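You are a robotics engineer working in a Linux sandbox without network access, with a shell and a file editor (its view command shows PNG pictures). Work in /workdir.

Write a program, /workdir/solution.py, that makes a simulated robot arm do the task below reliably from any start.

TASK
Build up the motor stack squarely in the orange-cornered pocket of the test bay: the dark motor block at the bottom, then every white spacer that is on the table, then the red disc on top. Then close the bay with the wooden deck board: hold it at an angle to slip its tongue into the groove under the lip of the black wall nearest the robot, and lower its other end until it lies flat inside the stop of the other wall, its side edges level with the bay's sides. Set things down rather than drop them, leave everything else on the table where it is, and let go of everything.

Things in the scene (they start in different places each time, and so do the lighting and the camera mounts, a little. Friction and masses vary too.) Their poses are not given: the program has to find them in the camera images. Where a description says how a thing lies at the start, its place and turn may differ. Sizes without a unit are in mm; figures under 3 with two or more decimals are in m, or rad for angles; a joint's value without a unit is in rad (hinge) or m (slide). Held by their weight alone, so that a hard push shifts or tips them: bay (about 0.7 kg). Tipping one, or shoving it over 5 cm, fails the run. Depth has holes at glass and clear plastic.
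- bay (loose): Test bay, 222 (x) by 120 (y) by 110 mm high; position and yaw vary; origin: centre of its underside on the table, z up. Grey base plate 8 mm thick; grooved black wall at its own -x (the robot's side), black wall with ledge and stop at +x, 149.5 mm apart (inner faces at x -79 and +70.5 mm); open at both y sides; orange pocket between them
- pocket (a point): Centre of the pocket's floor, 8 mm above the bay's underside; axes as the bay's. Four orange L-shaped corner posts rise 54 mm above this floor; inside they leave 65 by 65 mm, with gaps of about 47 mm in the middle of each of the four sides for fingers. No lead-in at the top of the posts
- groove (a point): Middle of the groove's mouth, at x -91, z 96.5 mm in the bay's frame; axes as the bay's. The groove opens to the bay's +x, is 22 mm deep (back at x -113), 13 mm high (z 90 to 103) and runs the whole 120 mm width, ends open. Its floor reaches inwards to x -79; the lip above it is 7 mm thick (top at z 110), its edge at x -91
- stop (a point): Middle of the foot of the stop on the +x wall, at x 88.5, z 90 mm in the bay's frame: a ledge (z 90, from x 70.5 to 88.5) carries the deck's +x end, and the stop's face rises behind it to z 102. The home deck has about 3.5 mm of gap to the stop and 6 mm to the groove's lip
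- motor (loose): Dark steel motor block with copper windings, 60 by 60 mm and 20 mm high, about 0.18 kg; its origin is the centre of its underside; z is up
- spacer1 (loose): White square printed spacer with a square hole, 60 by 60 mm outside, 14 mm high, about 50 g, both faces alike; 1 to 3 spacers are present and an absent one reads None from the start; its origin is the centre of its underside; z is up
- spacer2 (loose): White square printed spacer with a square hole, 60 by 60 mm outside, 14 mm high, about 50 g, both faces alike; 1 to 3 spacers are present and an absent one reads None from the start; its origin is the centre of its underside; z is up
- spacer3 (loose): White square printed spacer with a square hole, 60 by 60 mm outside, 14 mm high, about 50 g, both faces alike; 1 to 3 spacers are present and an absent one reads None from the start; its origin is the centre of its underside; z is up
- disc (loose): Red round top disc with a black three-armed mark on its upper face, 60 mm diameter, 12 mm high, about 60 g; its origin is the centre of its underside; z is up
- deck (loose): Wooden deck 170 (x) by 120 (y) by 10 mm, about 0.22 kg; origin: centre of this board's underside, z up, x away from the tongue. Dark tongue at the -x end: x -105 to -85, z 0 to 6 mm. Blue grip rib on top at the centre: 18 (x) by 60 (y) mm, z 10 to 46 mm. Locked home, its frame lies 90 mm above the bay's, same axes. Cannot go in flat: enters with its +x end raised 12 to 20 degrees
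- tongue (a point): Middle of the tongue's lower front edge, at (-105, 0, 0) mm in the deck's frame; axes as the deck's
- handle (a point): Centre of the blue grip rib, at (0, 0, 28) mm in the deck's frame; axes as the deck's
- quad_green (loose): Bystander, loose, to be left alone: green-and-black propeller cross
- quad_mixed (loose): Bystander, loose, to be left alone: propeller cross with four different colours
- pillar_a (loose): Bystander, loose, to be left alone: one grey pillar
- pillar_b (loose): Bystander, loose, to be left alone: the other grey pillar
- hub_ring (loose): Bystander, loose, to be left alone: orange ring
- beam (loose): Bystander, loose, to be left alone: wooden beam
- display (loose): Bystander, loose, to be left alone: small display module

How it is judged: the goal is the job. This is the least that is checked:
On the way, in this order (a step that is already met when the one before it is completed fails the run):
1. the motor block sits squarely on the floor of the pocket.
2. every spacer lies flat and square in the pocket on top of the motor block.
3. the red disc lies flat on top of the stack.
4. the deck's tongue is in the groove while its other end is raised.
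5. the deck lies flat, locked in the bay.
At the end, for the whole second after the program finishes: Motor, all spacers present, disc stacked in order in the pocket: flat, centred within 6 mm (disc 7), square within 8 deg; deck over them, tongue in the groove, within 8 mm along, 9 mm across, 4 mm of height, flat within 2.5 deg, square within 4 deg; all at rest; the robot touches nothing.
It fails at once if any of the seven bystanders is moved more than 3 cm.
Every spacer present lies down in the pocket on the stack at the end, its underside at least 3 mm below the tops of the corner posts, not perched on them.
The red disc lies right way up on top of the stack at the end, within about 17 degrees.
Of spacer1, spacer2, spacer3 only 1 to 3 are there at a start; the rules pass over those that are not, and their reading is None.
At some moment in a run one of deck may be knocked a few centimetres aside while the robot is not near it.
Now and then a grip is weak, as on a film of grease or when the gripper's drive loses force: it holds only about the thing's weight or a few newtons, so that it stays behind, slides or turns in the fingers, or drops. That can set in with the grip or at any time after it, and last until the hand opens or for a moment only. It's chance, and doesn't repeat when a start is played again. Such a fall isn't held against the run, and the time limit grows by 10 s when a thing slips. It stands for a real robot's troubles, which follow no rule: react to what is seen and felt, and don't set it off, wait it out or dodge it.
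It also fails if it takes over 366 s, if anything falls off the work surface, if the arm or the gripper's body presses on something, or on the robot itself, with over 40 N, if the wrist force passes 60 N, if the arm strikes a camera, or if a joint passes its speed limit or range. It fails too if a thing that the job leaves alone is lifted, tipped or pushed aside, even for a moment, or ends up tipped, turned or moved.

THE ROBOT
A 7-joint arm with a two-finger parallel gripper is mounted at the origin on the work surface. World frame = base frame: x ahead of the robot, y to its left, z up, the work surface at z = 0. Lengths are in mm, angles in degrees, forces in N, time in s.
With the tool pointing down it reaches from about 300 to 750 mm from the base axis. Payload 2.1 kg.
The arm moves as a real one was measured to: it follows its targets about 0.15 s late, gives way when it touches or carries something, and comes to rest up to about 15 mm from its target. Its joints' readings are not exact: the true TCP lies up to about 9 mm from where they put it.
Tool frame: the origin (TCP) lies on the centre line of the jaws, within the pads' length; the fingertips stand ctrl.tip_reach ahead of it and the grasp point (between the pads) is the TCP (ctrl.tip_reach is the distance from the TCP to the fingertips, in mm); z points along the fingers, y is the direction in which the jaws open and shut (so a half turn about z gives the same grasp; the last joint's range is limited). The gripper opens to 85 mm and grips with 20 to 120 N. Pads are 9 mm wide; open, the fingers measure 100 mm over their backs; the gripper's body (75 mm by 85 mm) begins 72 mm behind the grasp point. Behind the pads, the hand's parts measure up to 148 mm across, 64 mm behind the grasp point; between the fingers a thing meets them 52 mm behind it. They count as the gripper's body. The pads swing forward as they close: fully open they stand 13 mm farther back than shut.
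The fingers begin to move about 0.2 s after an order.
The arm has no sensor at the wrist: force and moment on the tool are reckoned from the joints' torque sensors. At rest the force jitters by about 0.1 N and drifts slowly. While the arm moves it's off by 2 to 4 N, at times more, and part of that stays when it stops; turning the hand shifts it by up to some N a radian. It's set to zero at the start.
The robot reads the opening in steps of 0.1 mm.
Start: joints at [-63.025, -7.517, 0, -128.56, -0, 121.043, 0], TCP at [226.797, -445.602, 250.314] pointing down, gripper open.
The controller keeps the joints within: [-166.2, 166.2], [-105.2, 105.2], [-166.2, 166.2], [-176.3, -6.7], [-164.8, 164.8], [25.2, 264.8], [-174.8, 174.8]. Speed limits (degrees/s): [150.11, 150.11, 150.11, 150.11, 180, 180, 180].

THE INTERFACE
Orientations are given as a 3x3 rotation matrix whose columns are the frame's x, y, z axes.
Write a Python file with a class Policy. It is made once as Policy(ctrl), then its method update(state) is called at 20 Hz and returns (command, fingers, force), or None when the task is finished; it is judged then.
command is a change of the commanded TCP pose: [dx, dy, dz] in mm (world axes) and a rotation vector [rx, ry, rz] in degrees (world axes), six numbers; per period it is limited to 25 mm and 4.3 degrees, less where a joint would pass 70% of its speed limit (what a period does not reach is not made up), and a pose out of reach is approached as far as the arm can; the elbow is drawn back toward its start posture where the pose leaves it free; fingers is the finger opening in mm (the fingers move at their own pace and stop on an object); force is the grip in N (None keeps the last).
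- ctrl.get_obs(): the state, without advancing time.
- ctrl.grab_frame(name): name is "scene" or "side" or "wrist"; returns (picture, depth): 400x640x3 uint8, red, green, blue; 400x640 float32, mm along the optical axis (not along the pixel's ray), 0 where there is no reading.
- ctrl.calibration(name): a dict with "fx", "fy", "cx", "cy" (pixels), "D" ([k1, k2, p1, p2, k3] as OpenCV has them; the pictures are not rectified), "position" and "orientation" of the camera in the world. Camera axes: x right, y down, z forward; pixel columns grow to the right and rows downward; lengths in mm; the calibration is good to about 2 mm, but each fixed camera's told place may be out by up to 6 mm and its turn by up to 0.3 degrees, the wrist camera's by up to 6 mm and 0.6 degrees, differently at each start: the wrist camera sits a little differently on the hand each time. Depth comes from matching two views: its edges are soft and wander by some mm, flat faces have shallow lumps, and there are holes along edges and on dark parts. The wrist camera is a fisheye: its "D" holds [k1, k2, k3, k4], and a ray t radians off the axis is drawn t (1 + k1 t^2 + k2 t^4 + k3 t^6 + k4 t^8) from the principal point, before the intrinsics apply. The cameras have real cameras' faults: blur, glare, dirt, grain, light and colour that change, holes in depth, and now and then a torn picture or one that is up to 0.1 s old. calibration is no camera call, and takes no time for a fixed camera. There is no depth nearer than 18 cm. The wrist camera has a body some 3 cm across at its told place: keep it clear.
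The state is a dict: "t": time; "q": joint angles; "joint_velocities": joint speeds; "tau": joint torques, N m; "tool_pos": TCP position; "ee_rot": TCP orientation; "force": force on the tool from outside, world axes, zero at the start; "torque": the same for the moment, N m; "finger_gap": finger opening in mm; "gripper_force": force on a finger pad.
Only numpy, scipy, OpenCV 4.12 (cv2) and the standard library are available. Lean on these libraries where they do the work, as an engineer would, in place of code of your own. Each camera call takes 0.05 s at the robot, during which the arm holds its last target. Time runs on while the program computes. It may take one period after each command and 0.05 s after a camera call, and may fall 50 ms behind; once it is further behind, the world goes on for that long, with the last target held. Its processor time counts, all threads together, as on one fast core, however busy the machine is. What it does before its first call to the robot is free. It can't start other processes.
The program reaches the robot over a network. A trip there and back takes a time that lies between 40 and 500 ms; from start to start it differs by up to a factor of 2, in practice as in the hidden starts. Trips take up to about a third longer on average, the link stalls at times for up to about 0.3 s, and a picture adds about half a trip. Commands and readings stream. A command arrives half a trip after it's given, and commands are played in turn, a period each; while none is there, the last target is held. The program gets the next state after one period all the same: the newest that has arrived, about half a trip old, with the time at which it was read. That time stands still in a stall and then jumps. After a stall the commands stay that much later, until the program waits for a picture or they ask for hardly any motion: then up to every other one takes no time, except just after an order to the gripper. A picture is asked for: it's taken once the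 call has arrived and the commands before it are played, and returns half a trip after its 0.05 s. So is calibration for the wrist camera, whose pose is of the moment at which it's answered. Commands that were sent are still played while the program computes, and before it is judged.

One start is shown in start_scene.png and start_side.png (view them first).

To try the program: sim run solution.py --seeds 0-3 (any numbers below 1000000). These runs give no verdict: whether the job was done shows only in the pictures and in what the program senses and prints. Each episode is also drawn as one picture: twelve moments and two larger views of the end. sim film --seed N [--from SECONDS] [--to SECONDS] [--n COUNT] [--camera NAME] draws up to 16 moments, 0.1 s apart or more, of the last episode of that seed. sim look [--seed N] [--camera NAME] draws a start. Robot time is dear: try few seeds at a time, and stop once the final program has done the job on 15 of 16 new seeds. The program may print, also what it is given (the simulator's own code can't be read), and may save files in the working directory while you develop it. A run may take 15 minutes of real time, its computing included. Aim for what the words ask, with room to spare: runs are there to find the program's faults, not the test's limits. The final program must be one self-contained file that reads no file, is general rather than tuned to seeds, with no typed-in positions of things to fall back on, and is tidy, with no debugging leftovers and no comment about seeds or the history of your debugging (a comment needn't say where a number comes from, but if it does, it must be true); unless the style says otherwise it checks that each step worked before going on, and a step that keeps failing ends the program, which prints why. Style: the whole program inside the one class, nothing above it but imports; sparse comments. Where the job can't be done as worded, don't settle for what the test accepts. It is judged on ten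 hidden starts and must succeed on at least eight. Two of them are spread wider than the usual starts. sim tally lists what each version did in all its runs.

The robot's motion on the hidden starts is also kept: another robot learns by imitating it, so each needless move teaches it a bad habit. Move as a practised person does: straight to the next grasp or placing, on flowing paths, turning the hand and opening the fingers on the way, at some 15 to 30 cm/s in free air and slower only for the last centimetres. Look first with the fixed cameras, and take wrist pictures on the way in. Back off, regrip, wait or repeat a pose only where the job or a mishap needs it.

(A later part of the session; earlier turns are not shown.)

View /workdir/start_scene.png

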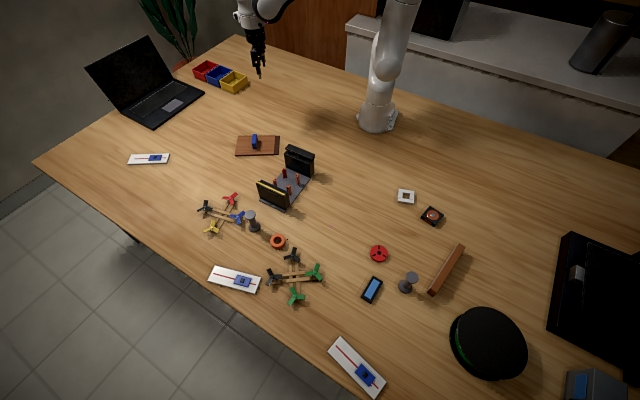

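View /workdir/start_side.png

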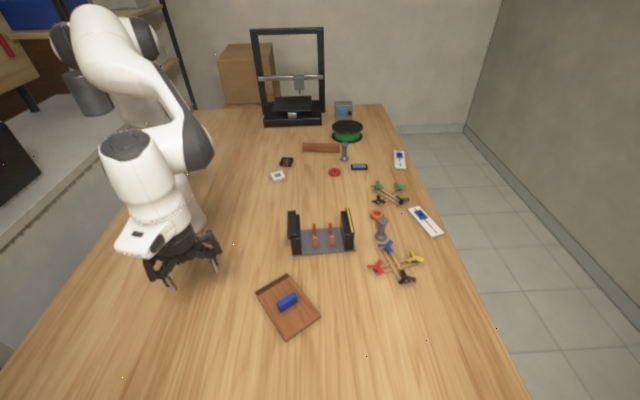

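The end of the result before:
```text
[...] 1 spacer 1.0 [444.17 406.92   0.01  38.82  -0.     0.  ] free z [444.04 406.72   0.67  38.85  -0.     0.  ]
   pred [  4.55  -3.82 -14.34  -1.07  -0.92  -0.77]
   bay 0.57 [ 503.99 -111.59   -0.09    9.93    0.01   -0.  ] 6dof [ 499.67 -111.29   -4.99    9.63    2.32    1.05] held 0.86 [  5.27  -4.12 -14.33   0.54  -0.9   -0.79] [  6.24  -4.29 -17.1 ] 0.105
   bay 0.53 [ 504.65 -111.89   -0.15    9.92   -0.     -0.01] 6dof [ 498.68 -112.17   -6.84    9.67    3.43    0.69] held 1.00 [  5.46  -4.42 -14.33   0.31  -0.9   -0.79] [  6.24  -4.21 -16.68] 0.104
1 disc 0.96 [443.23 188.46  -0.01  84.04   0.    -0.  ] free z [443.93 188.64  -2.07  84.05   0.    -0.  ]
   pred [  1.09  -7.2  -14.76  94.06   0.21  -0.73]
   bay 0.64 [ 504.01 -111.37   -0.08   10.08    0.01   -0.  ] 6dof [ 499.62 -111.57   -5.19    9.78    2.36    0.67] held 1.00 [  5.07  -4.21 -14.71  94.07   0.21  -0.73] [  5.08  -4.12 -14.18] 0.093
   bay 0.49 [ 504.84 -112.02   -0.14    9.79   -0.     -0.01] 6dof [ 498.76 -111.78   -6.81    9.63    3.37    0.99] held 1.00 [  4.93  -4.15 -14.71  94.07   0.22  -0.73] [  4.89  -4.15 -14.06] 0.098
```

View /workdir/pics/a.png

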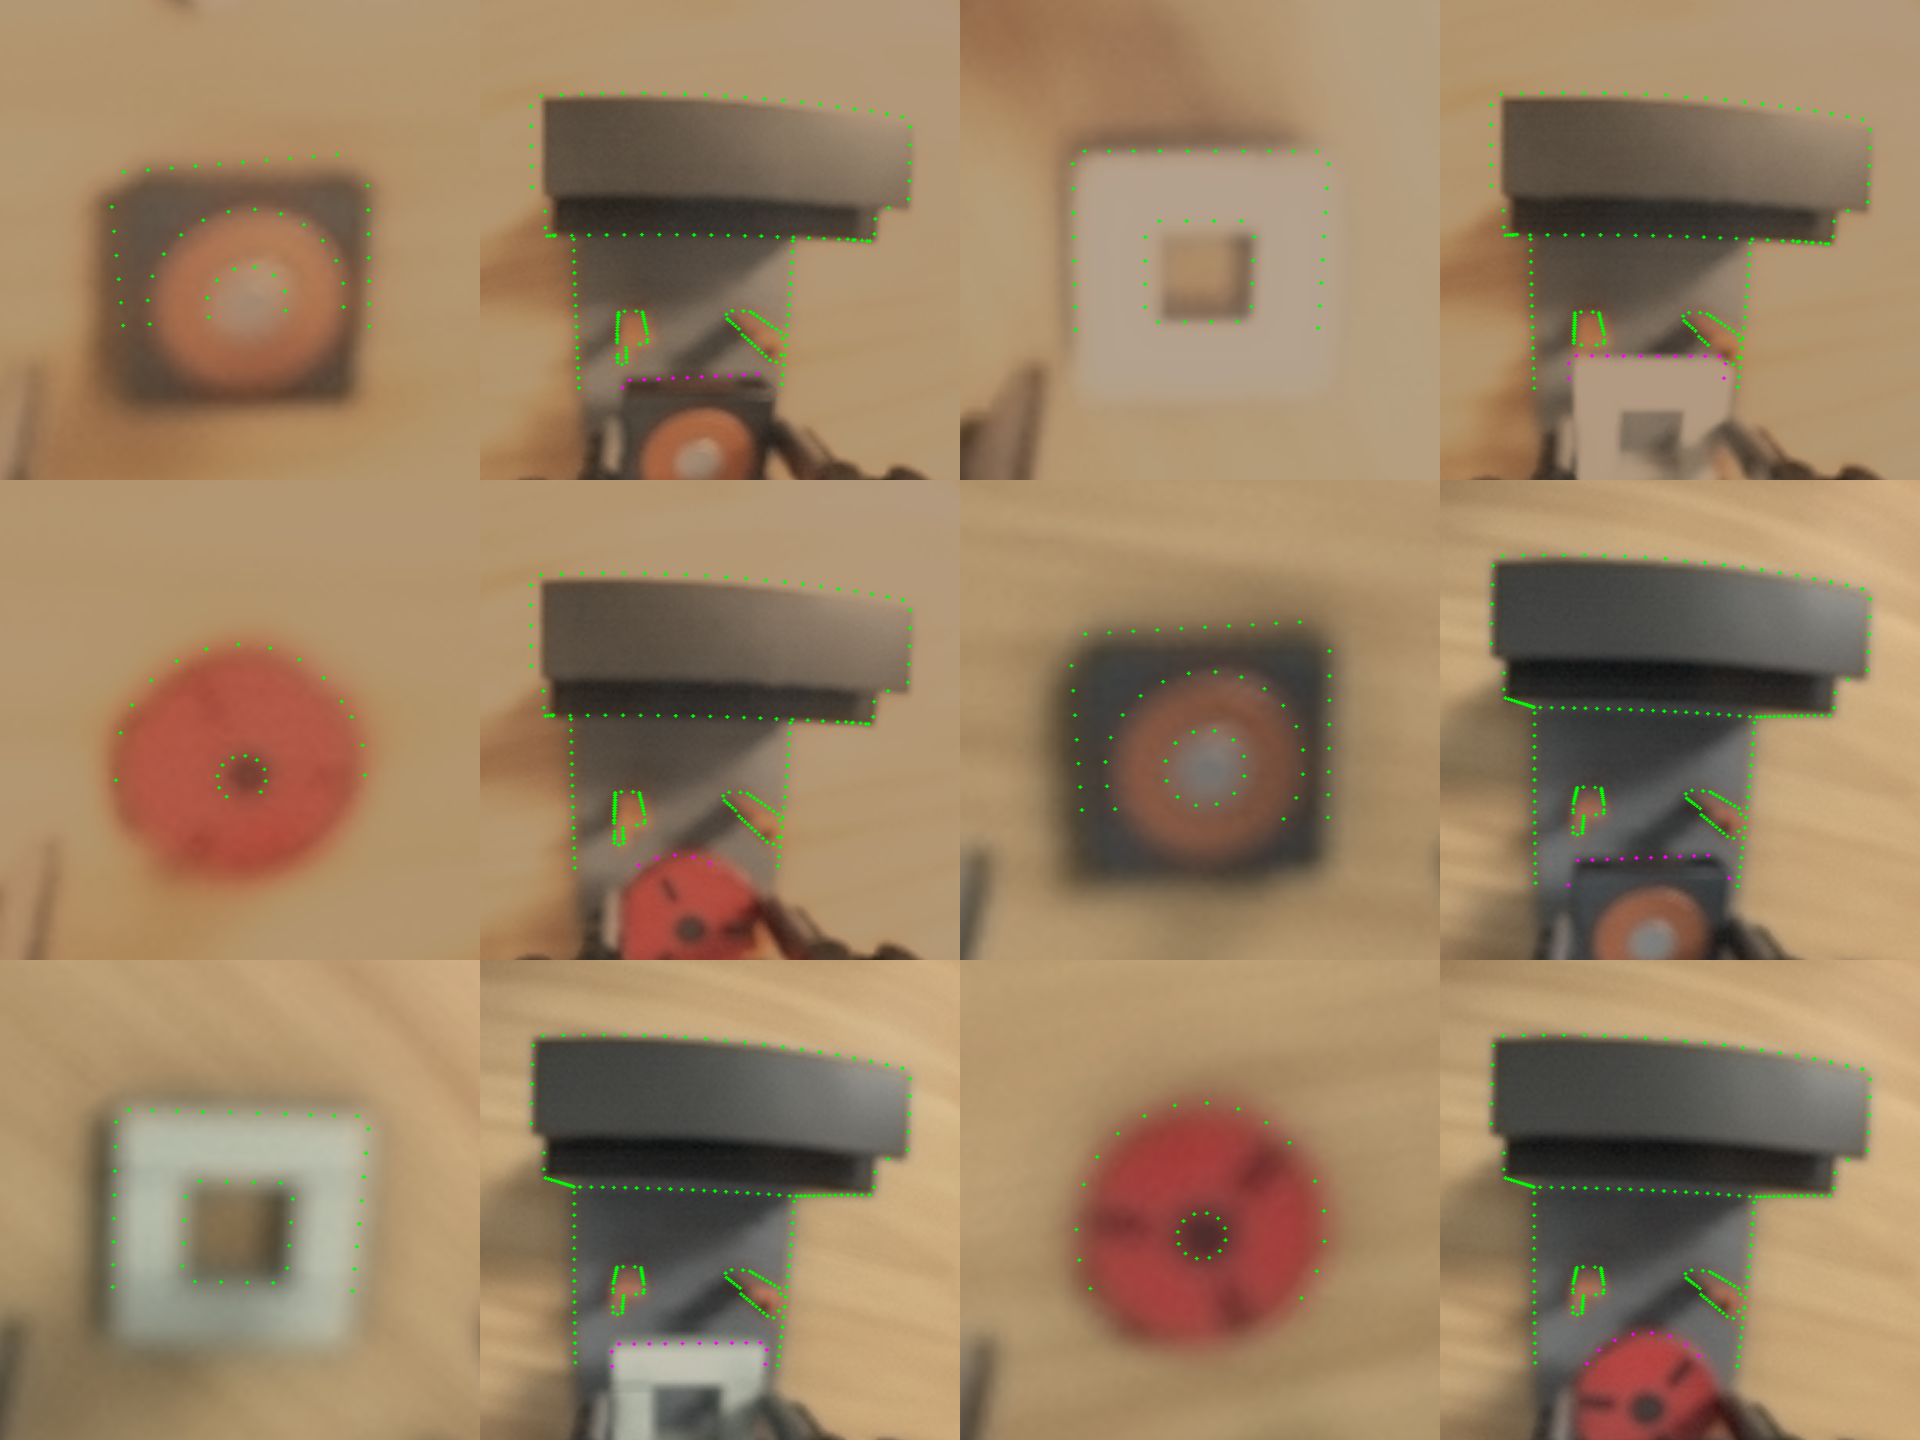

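```bash
cd /workdir; cat > ed.py <<'E'
def edit(fn,*pairs):
    s=open(fn).read()
    for a,b in zip(pairs[::2],pairs[1::2]):
        assert s.count(a)==1,(s.count(a),a)
        s=s.replace(a,b)
    open(fn,'w').write(s)
E
python3 - <<'E'
from ed import edit
edit('base.py',
"[box(-7, 7, -5, 5, -20, 6, unknown, False), box(-14, 14, -6, 9, -45, -20, unknown, False)]","[box(-8, 8, -6, 6, -60, 6, unknown, False), box(-18, 18, -14, 28, -100, -60, unknown, False)]",
"[box(-22, 22, -75, 75, -75, -42, unknown, False), box(-40, 40, -75, 75, -170, -70, unknown, False)]","[box(-40, 40, -75, 75, -170, -106, unknown, False)]",
"""        across /= np.linalg.norm(across, axis=1, keepdims=True)
""","""        length = np.linalg.norm(across, axis=1)
        across, weight = across / length[:, None], marks[:, 6] * length / np.linalg.norm(points - eye, axis=1)
""","marks[keep, 6]","weight[keep]",
"np.r_[spread, 0.5]","np.r_[spread, 1.0]",
"""for d in (-1, 0, 1)) / 3
""","""for d in (-1, 0, 1)) / 3
            strips = strips ** 2 / (2 * strips.mean(1, keepdims=True) + 0.05)
""",
"[rows, best] / 0.02)","[rows, best] / 0.005)",
)
E
python3 t3.py; python3 -c "
import pickle,numpy as np
for s in (0,1):
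  L=pickle.load(open(f'data/e1_{s}.pkl','rb'))[0];g=np.array([l[0]['gripper_force'] for l in L])
  for k in np.flatnonzero((g[1:]>20)&(g[:-1]<=20)):print(s,[(round(l[0]['tool_pos'][2].item(),1),round(l[0]['force'][2].item(),1)) for l in L[k-4:k+14:3]])"
```

View /workdir/pics/a.png

```text
0 motor 0.67 [443.17 331.65  -0.03  89.6    0.     0.  ] free z [446.9  333.5   -7.8   89.44   0.     0.  ]
   pred [  9.32   0.05 -13.76  91.49   0.37  -0.69]
   bay 0.72 [554.68  45.02  -0.06 -11.54  -0.01  -0.02] 6dof [553.24  43.76  -1.84 -11.23   0.62  -1.73] held 0.65 [ 14.15   1.82 -13.72  90.85   0.37  -0.69] [ 17.69   3.   -22.13] 0.093
   bay 0.71 [555.54  44.21  -0.07 -11.58  -0.01  -0.03] 6dof [554.46  43.77  -1.51 -10.99   0.46  -1.65] held 0.70 [ 14.12   1.95 -13.72  90.83   0.37  -0.69] [ 17.9    3.13 -22.52] 0.099
0 spacer 0.9 [388.82 462.98   0.01  64.45  -0.    -0.  ] free z [388.34 461.69   4.9   64.43  -0.    -0.  ]
   pred [  4.45  -9.91 -12.46   0.61  -0.69  -1.31]
   bay 0.65 [555.46  45.39  -0.07 -11.53  -0.01  -0.02] 6dof [554.13  44.24  -2.16 -11.34   0.56  -1.48] held 0.62 [  1.07   0.52 -12.75  -0.57  -0.72  -1.3 ] [  1.95   1.05 -16.67] 0.099
   bay 0.73 [555.48  45.33  -0.09 -11.41  -0.01  -0.02] 6dof [554.16  45.    -2.21 -11.05   0.58  -1.23] held 0.69 [  1.23   0.37 -12.74  -0.82  -0.72  -1.3 ] [  1.59   0.83 -14.45] 0.102
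0 disc 0.68 [612.22 307.34   0.     7.98   0.    -0.  ] free z [612.94 307.46  -1.97   7.99   0.    -0.  ]
   pred [ 12.23  -4.69 -11.82   7.96  -0.64  -1.  ]
   bay 0.70 [554.45  44.61  -0.05 -11.72  -0.    -0.02] 6dof [552.71  43.09  -2.39 -11.65   0.69  -1.67] held 0.94 [ 11.67   0.7  -11.92   7.98  -0.64  -1.  ] [ 12.11   0.99 -12.56] 0.086
   bay 0.73 [556.59  44.99  -0.09 -11.37  -0.01  -0.02] 6dof [556.08  44.13  -1.11 -11.19   0.16  -1.09] held 1.00 [ 11.72   0.88 -11.92   7.97  -0.64  -1.  ] [ 12.     1.05 -12.36] 0.085
1 motor 0.69 [631.39 153.18  -0.01  10.62  -0.    -0.  ] free z [631.78 153.42  -0.8   10.28  -0.    -0.  ]
   pred [  2.21  -4.13 -14.16   2.64  -0.65  -0.65]
   bay 0.55 [ 503.39 -112.23   -0.      9.73    0.01    0.  ] 6dof [ 499.11 -112.64   -4.17    9.61    2.47    0.31] held 0.55 [  5.08  -5.63 -14.12   0.95  -0.67  -0.63] [  8.83  -2.72 -23.04] 0.095
   bay 0.54 [ 505.52 -112.38    0.01   10.06    0.01    0.  ] 6dof [ 499.7  -113.19   -5.71    9.78    3.34    0.42] held 0.57 [  5.11  -5.04 -14.12   1.36  -0.67  -0.64] [  8.56  -2.67 -22.52] 0.103
1 spacer 1.0 [443.81 406.97   0.01  38.49   0.     0.  ] free z [443.63 406.64   0.8   38.58   0.     0.  ]
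   pred [  4.31  -3.55 -14.34  -1.4   -0.92  -0.76]
   bay 0.58 [ 504.17 -111.94    0.03    9.77    0.02    0.01] 6dof [ 504.54 -111.51    0.67    9.35   -0.28    0.85] held 0.81 [  5.33  -4.41 -14.32   0.24  -0.9   -0.79] [  5.96  -4.08 -15.85] 0.114
   bay 0.52 [ 504.98 -111.67   -0.     10.05    0.01   -0.  ] 6dof [ 499.47 -113.4    -4.97    9.67    3.35   -0.09] held 0.84 [  5.45  -4.66 -14.31   0.34  -0.9   -0.79] [  6.26  -4.2  -16.23] 0.102
1 disc 0.84 [443.06 188.55   0.01  83.92   0.    -0.  ] free z [440.92 188.42   5.81  83.86   0.    -0.  ]
   pred [  0.91  -7.14 -14.75  93.93   0.21  -0.73]
   bay 0.58 [ 504.04 -111.66    0.02    9.92    0.02    0.01] 6dof [ 500.37 -111.81   -3.29    9.58    2.07    0.82] held 0.61 [  4.96  -5.77 -14.69  93.9    0.21  -0.73] [  4.19  -5.24 -12.8 ] 0.094
   bay 0.53 [ 505.08 -112.05    0.04    9.79    0.01    0.  ] 6dof [ 499.98 -113.31   -4.53    9.64    3.01   -0.06] held 0.44 [  5.54  -4.84 -14.67  93.88   0.21  -0.73] [  3.39  -5.12 -10.59] 0.092
0 [(19.1, -1.0), (17.9, -1.0), (19.8, -1.8), (19.2, 1.6), (19.2, 4.1), (19.1, 7.5)]
0 [(19.1, 0.5), (18.4, -1.0), (20.7, 0.0), (20.1, 2.4), (20.1, 2.4), (20.0, 4.7)]
0 [(19.1, -0.4), (18.1, 22.8), (21.2, 4.1), (21.2, 6.4), (21.1, 7.2), (21.1, 7.9)]
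1 [(19.0, 0.3), (18.6, -0.1), (20.6, -1.0), (20.2, 4.8), (20.2, 5.9), (20.1, 7.8)]
1 [(18.9, 0.4), (18.1, 0.5), (20.7, -0.3), (20.0, 2.9), (19.9, 4.2), (19.9, 5.6)]
1 [(18.7, -0.7), (17.9, -1.0), (20.0, -0.0), (18.9, 2.9), (18.9, 3.0), (18.9, 3.4)]
```

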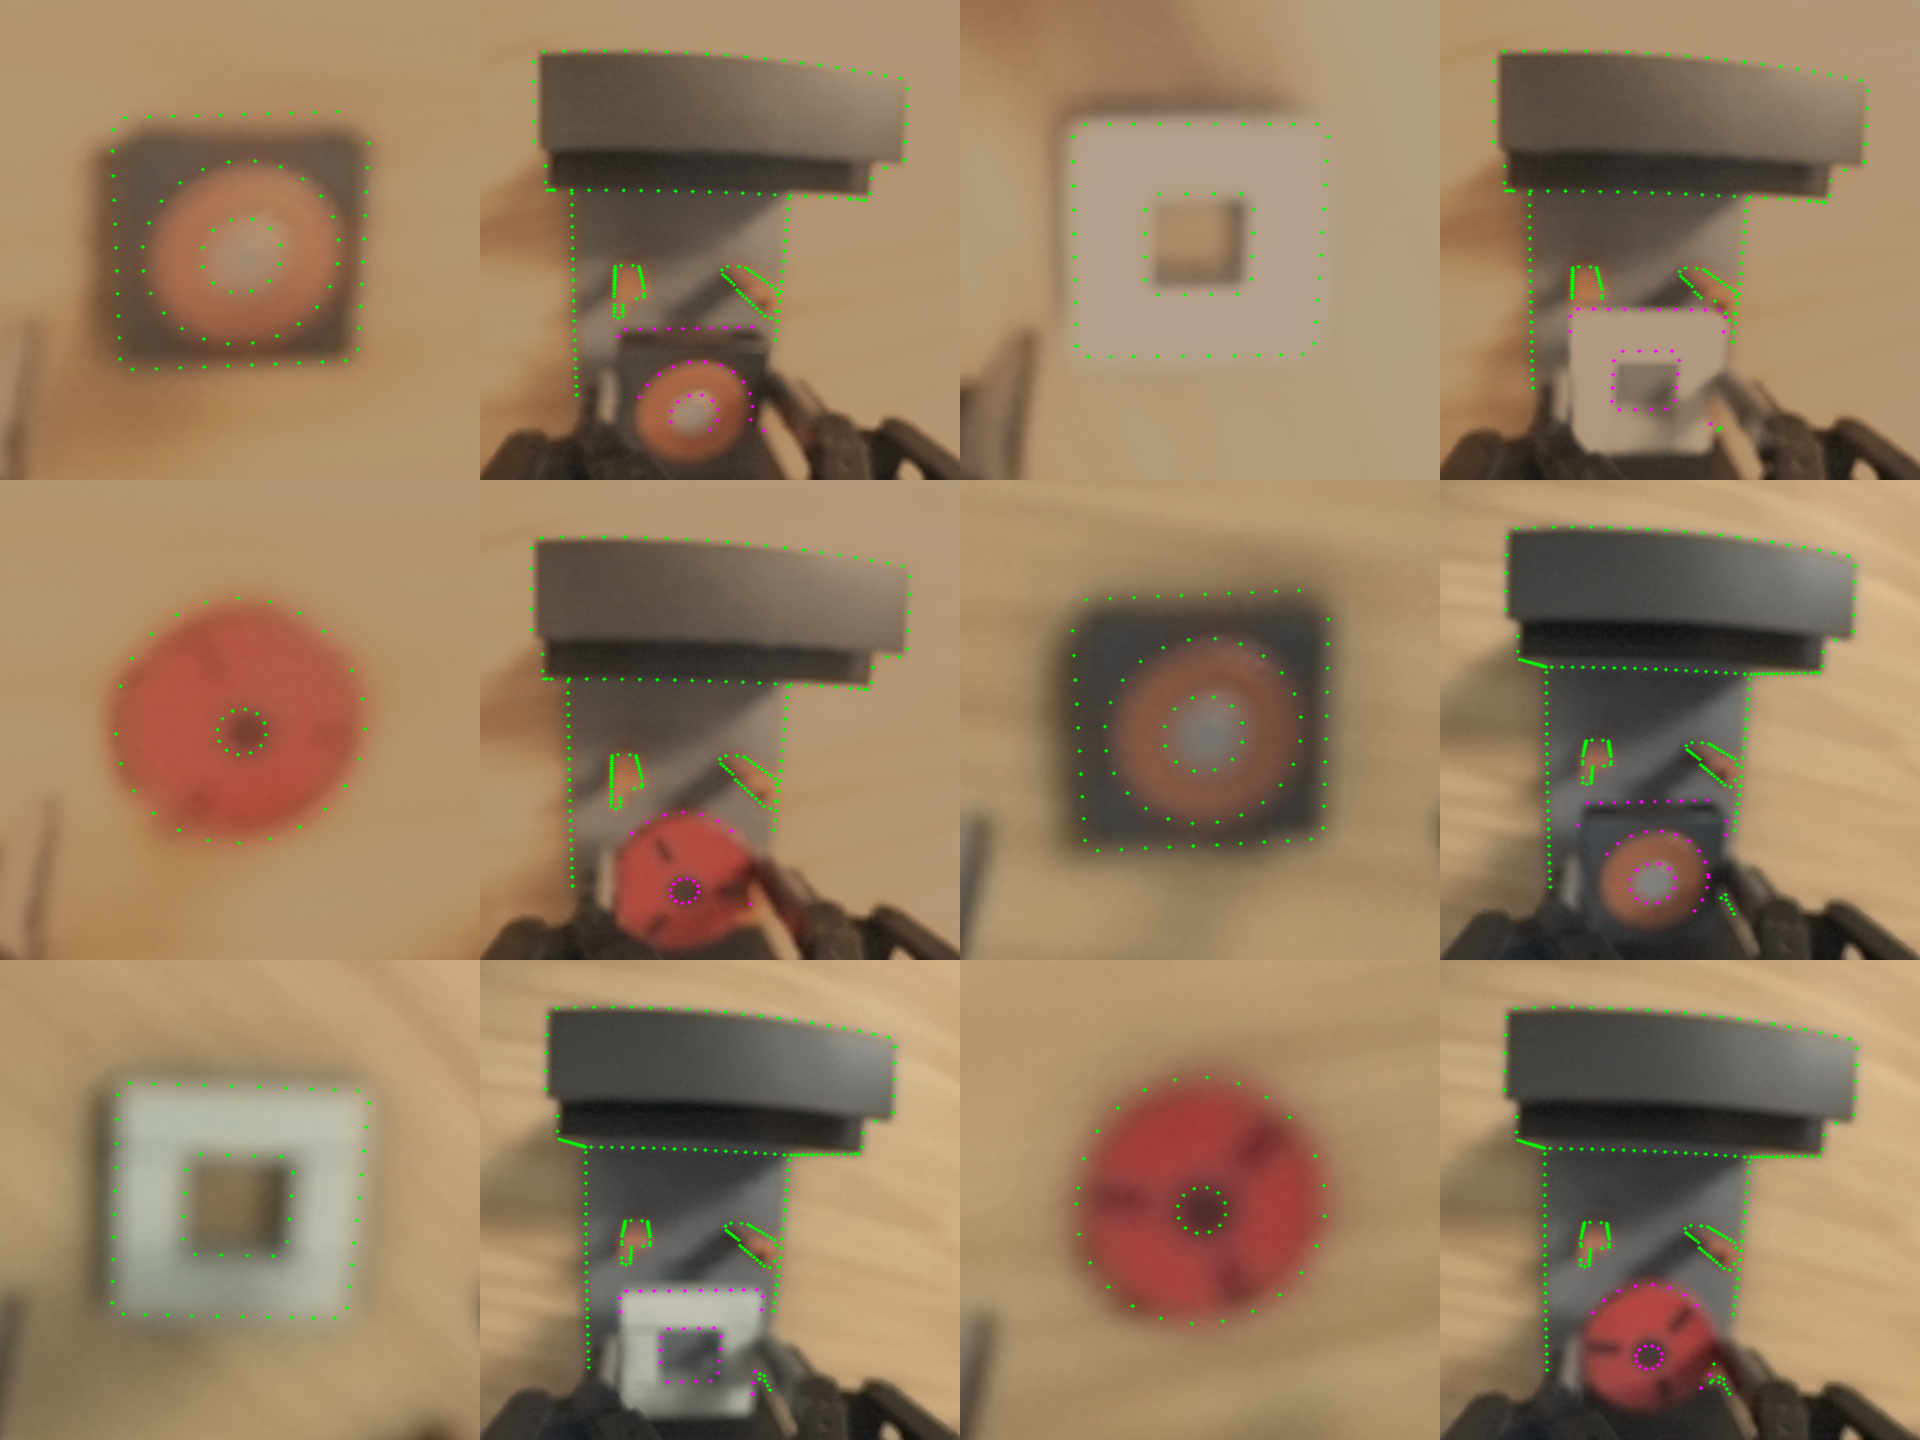

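```bash
cd /workdir; python3 - <<'E'
from ed import edit
edit('base.py',"box(-18, 18, -14, 28, -100, -60, unknown, False)]","box(-17, 17, -4, 28, -100, -60, unknown, False),\n                       box(-17, 17, -20, -4, -100, -74, unknown, False)]")
E
sed -n '1,/^o=\[\]/p' t3.py > t4.py; cat >> t4.py <<'E'
src=open('base.py').read().replace("return np.average((np.abs(miss) < 1.2) & (strength > 0.3), weights=weight)","return np.average(np.minimum(np.abs(miss),1.5), weights=weight*strength)")
cases=[]
for s in (0,1):
    for k in ('motor','spacer','disc'):
        v,T=load(s,k);sc,T=next(P.match(v,k,T[:3,3],20,P.heading(T)+np.arange(-8,8.1,4),2));q,T=P.fit(v,k,T,[5,5,.3,5,.1,.1],v.grip,(3,2,1.5));cases.append((k,v,T,v.grip))
        fix=v.fix;w,_=load(s,k+'_low');held=inv(fix@P.hand())@T;cases.append((k,w,P.fit(w,k,T,[5,5,.3,5,.1,.1],w.grip)[1],w.grip))
        if k=='motor':o.append(overlay(P,w,[(k,cases[-1][2])],w.grip))
        for h in ('_hover','_hover2'):
            v,B=load(s,k+h);G=v.hand@held
            q,B=P.fit(v,'bay',B,[10,10,.3,5,.1,.1],v.grip+[(k,G)]);q2,G=P.fit(v,k,G,[5,5,.3,5,.1,.1],v.grip+[('bay',B)]);cases+=[('bay',v,B,v.grip+[(k,G)]),(k,v,G,v.grip+[('bay',B)])]
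        if k=='motor':o.append(cv2.resize(cv2.normalize(v.image[175:275,295:395,::-1]*[110,150,180],None,0,255,cv2.NORM_MINMAX).astype('u1'),(480,480),interpolation=cv2.INTER_CUBIC))
    v,_=load(s,'bay');cases.append(('bay',v,P.fit(v,'bay',B,[10,10,.3,5,.1,.1],v.grip)[1],v.grip));o.append(overlay(P,v,[('bay',cases[-1][2])],v.grip))
    v,_=load(s,'deck_hover');cases.append(('bay',v,P.fit(v,'bay',B,[10,10,.3,5,.1,.1],v.grip)[1],v.grip));o.append(overlay(P,v,[('bay',cases[-1][2])],v.grip))
sheet(o,'pics/a.png')
def scan(kind,old,fmt,vals):
    print(old,end=': ')
    for x in vals:
        g={};assert old in src;exec(src.replace(old,fmt(x)),g);Q=g['Policy'].__new__(g['Policy']);Q.shapes=Q.build_shapes()
        r=[Q.fit(v,k,T,[5,5,.3 if k=='bay' else .1,5,.1,.1],oth,(2,2,1.5))[0] for k,v,T,oth in cases if k==kind];print(x,np.reshape(r,(2,-1)).mean(1),end=' ')
    print()
scan('bay','36.5',str,(35.5,36.5,37.5,38.5,39.5));scan('bay','23.5',str,(22,23.5,25));scan('bay','-121',str,(-117,-118,-119,-120,-121,-122,-123));scan('bay','96.5',str,(94.5,96.5,98.5,100.5))
scan('motor','drum(24',lambda x:f'drum({x}',(21,22,23,24,25));scan('motor','drum(10',lambda x:f'drum({x}',(7,8,9,10));scan('motor','0, 20, (0.27',lambda x:f'0, {x}, (0.27',(14,16,17,18,20))
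scan('motor','box(-30, 30, -30, 30, 0',lambda x:f'box(-30, 30, -30, 30, {x}',(0,6,12,18))
scan('spacer','13 * s',lambda x:f'{x} * s',(12,13,14,15));scan('disc','drum(6',lambda x:f'drum({x}',(5,6,7,8))
E
python3 t4.py
```

View /workdir/pics/a.png

```text
36.5: 35.5 [0.66 0.81] 36.5 [0.65 0.8 ] 37.5 [0.67 0.81] 38.5 [0.68 0.82] 39.5 [0.73 0.84] 
23.5: 22 [0.68 0.83] 23.5 [0.65 0.8 ] 25 [0.67 0.79] 
-121: -117 [0.69 0.73] -118 [0.61 0.79] -119 [0.61 0.81] -120 [0.66 0.79] -121 [0.65 0.8 ] -122 [0.69 0.83] -123 [0.85 0.85] 
96.5: 94.5 [0.65 0.8 ] 96.5 [0.65 0.8 ] 98.5 [0.65 0.8 ] 100.5 [0.65 0.79] 
drum(24: 21 [0.83 0.77] 22 [0.67 0.76] 23 [0.67 0.76] 24 [0.79 0.87] 25 [0.9  0.87] 
drum(10: 7 [0.87 0.88] 8 [0.85 0.8 ] 9 [0.81 0.8 ] 10 [0.79 0.87] 
0, 20, (0.27: 14 [0.72 0.88] 16 [0.73 0.89] 17 [0.75 0.89] 18 [0.75 0.89] 20 [0.79 0.87] 
box(-30, 30, -30, 30, 0: 0 [0.79 0.87] 6 [0.72 0.77] 12 [0.77 0.83] 18 [0.86 0.96] 
13 * s: 12 [0.52 0.5 ] 13 [0.52 0.35] 14 [0.7  0.34] 15 [0.86 0.53] 
drum(6: 5 [0.75 0.83] 6 [0.5  0.73] 7 [0.54 0.53] 8 [0.81 0.61]
```

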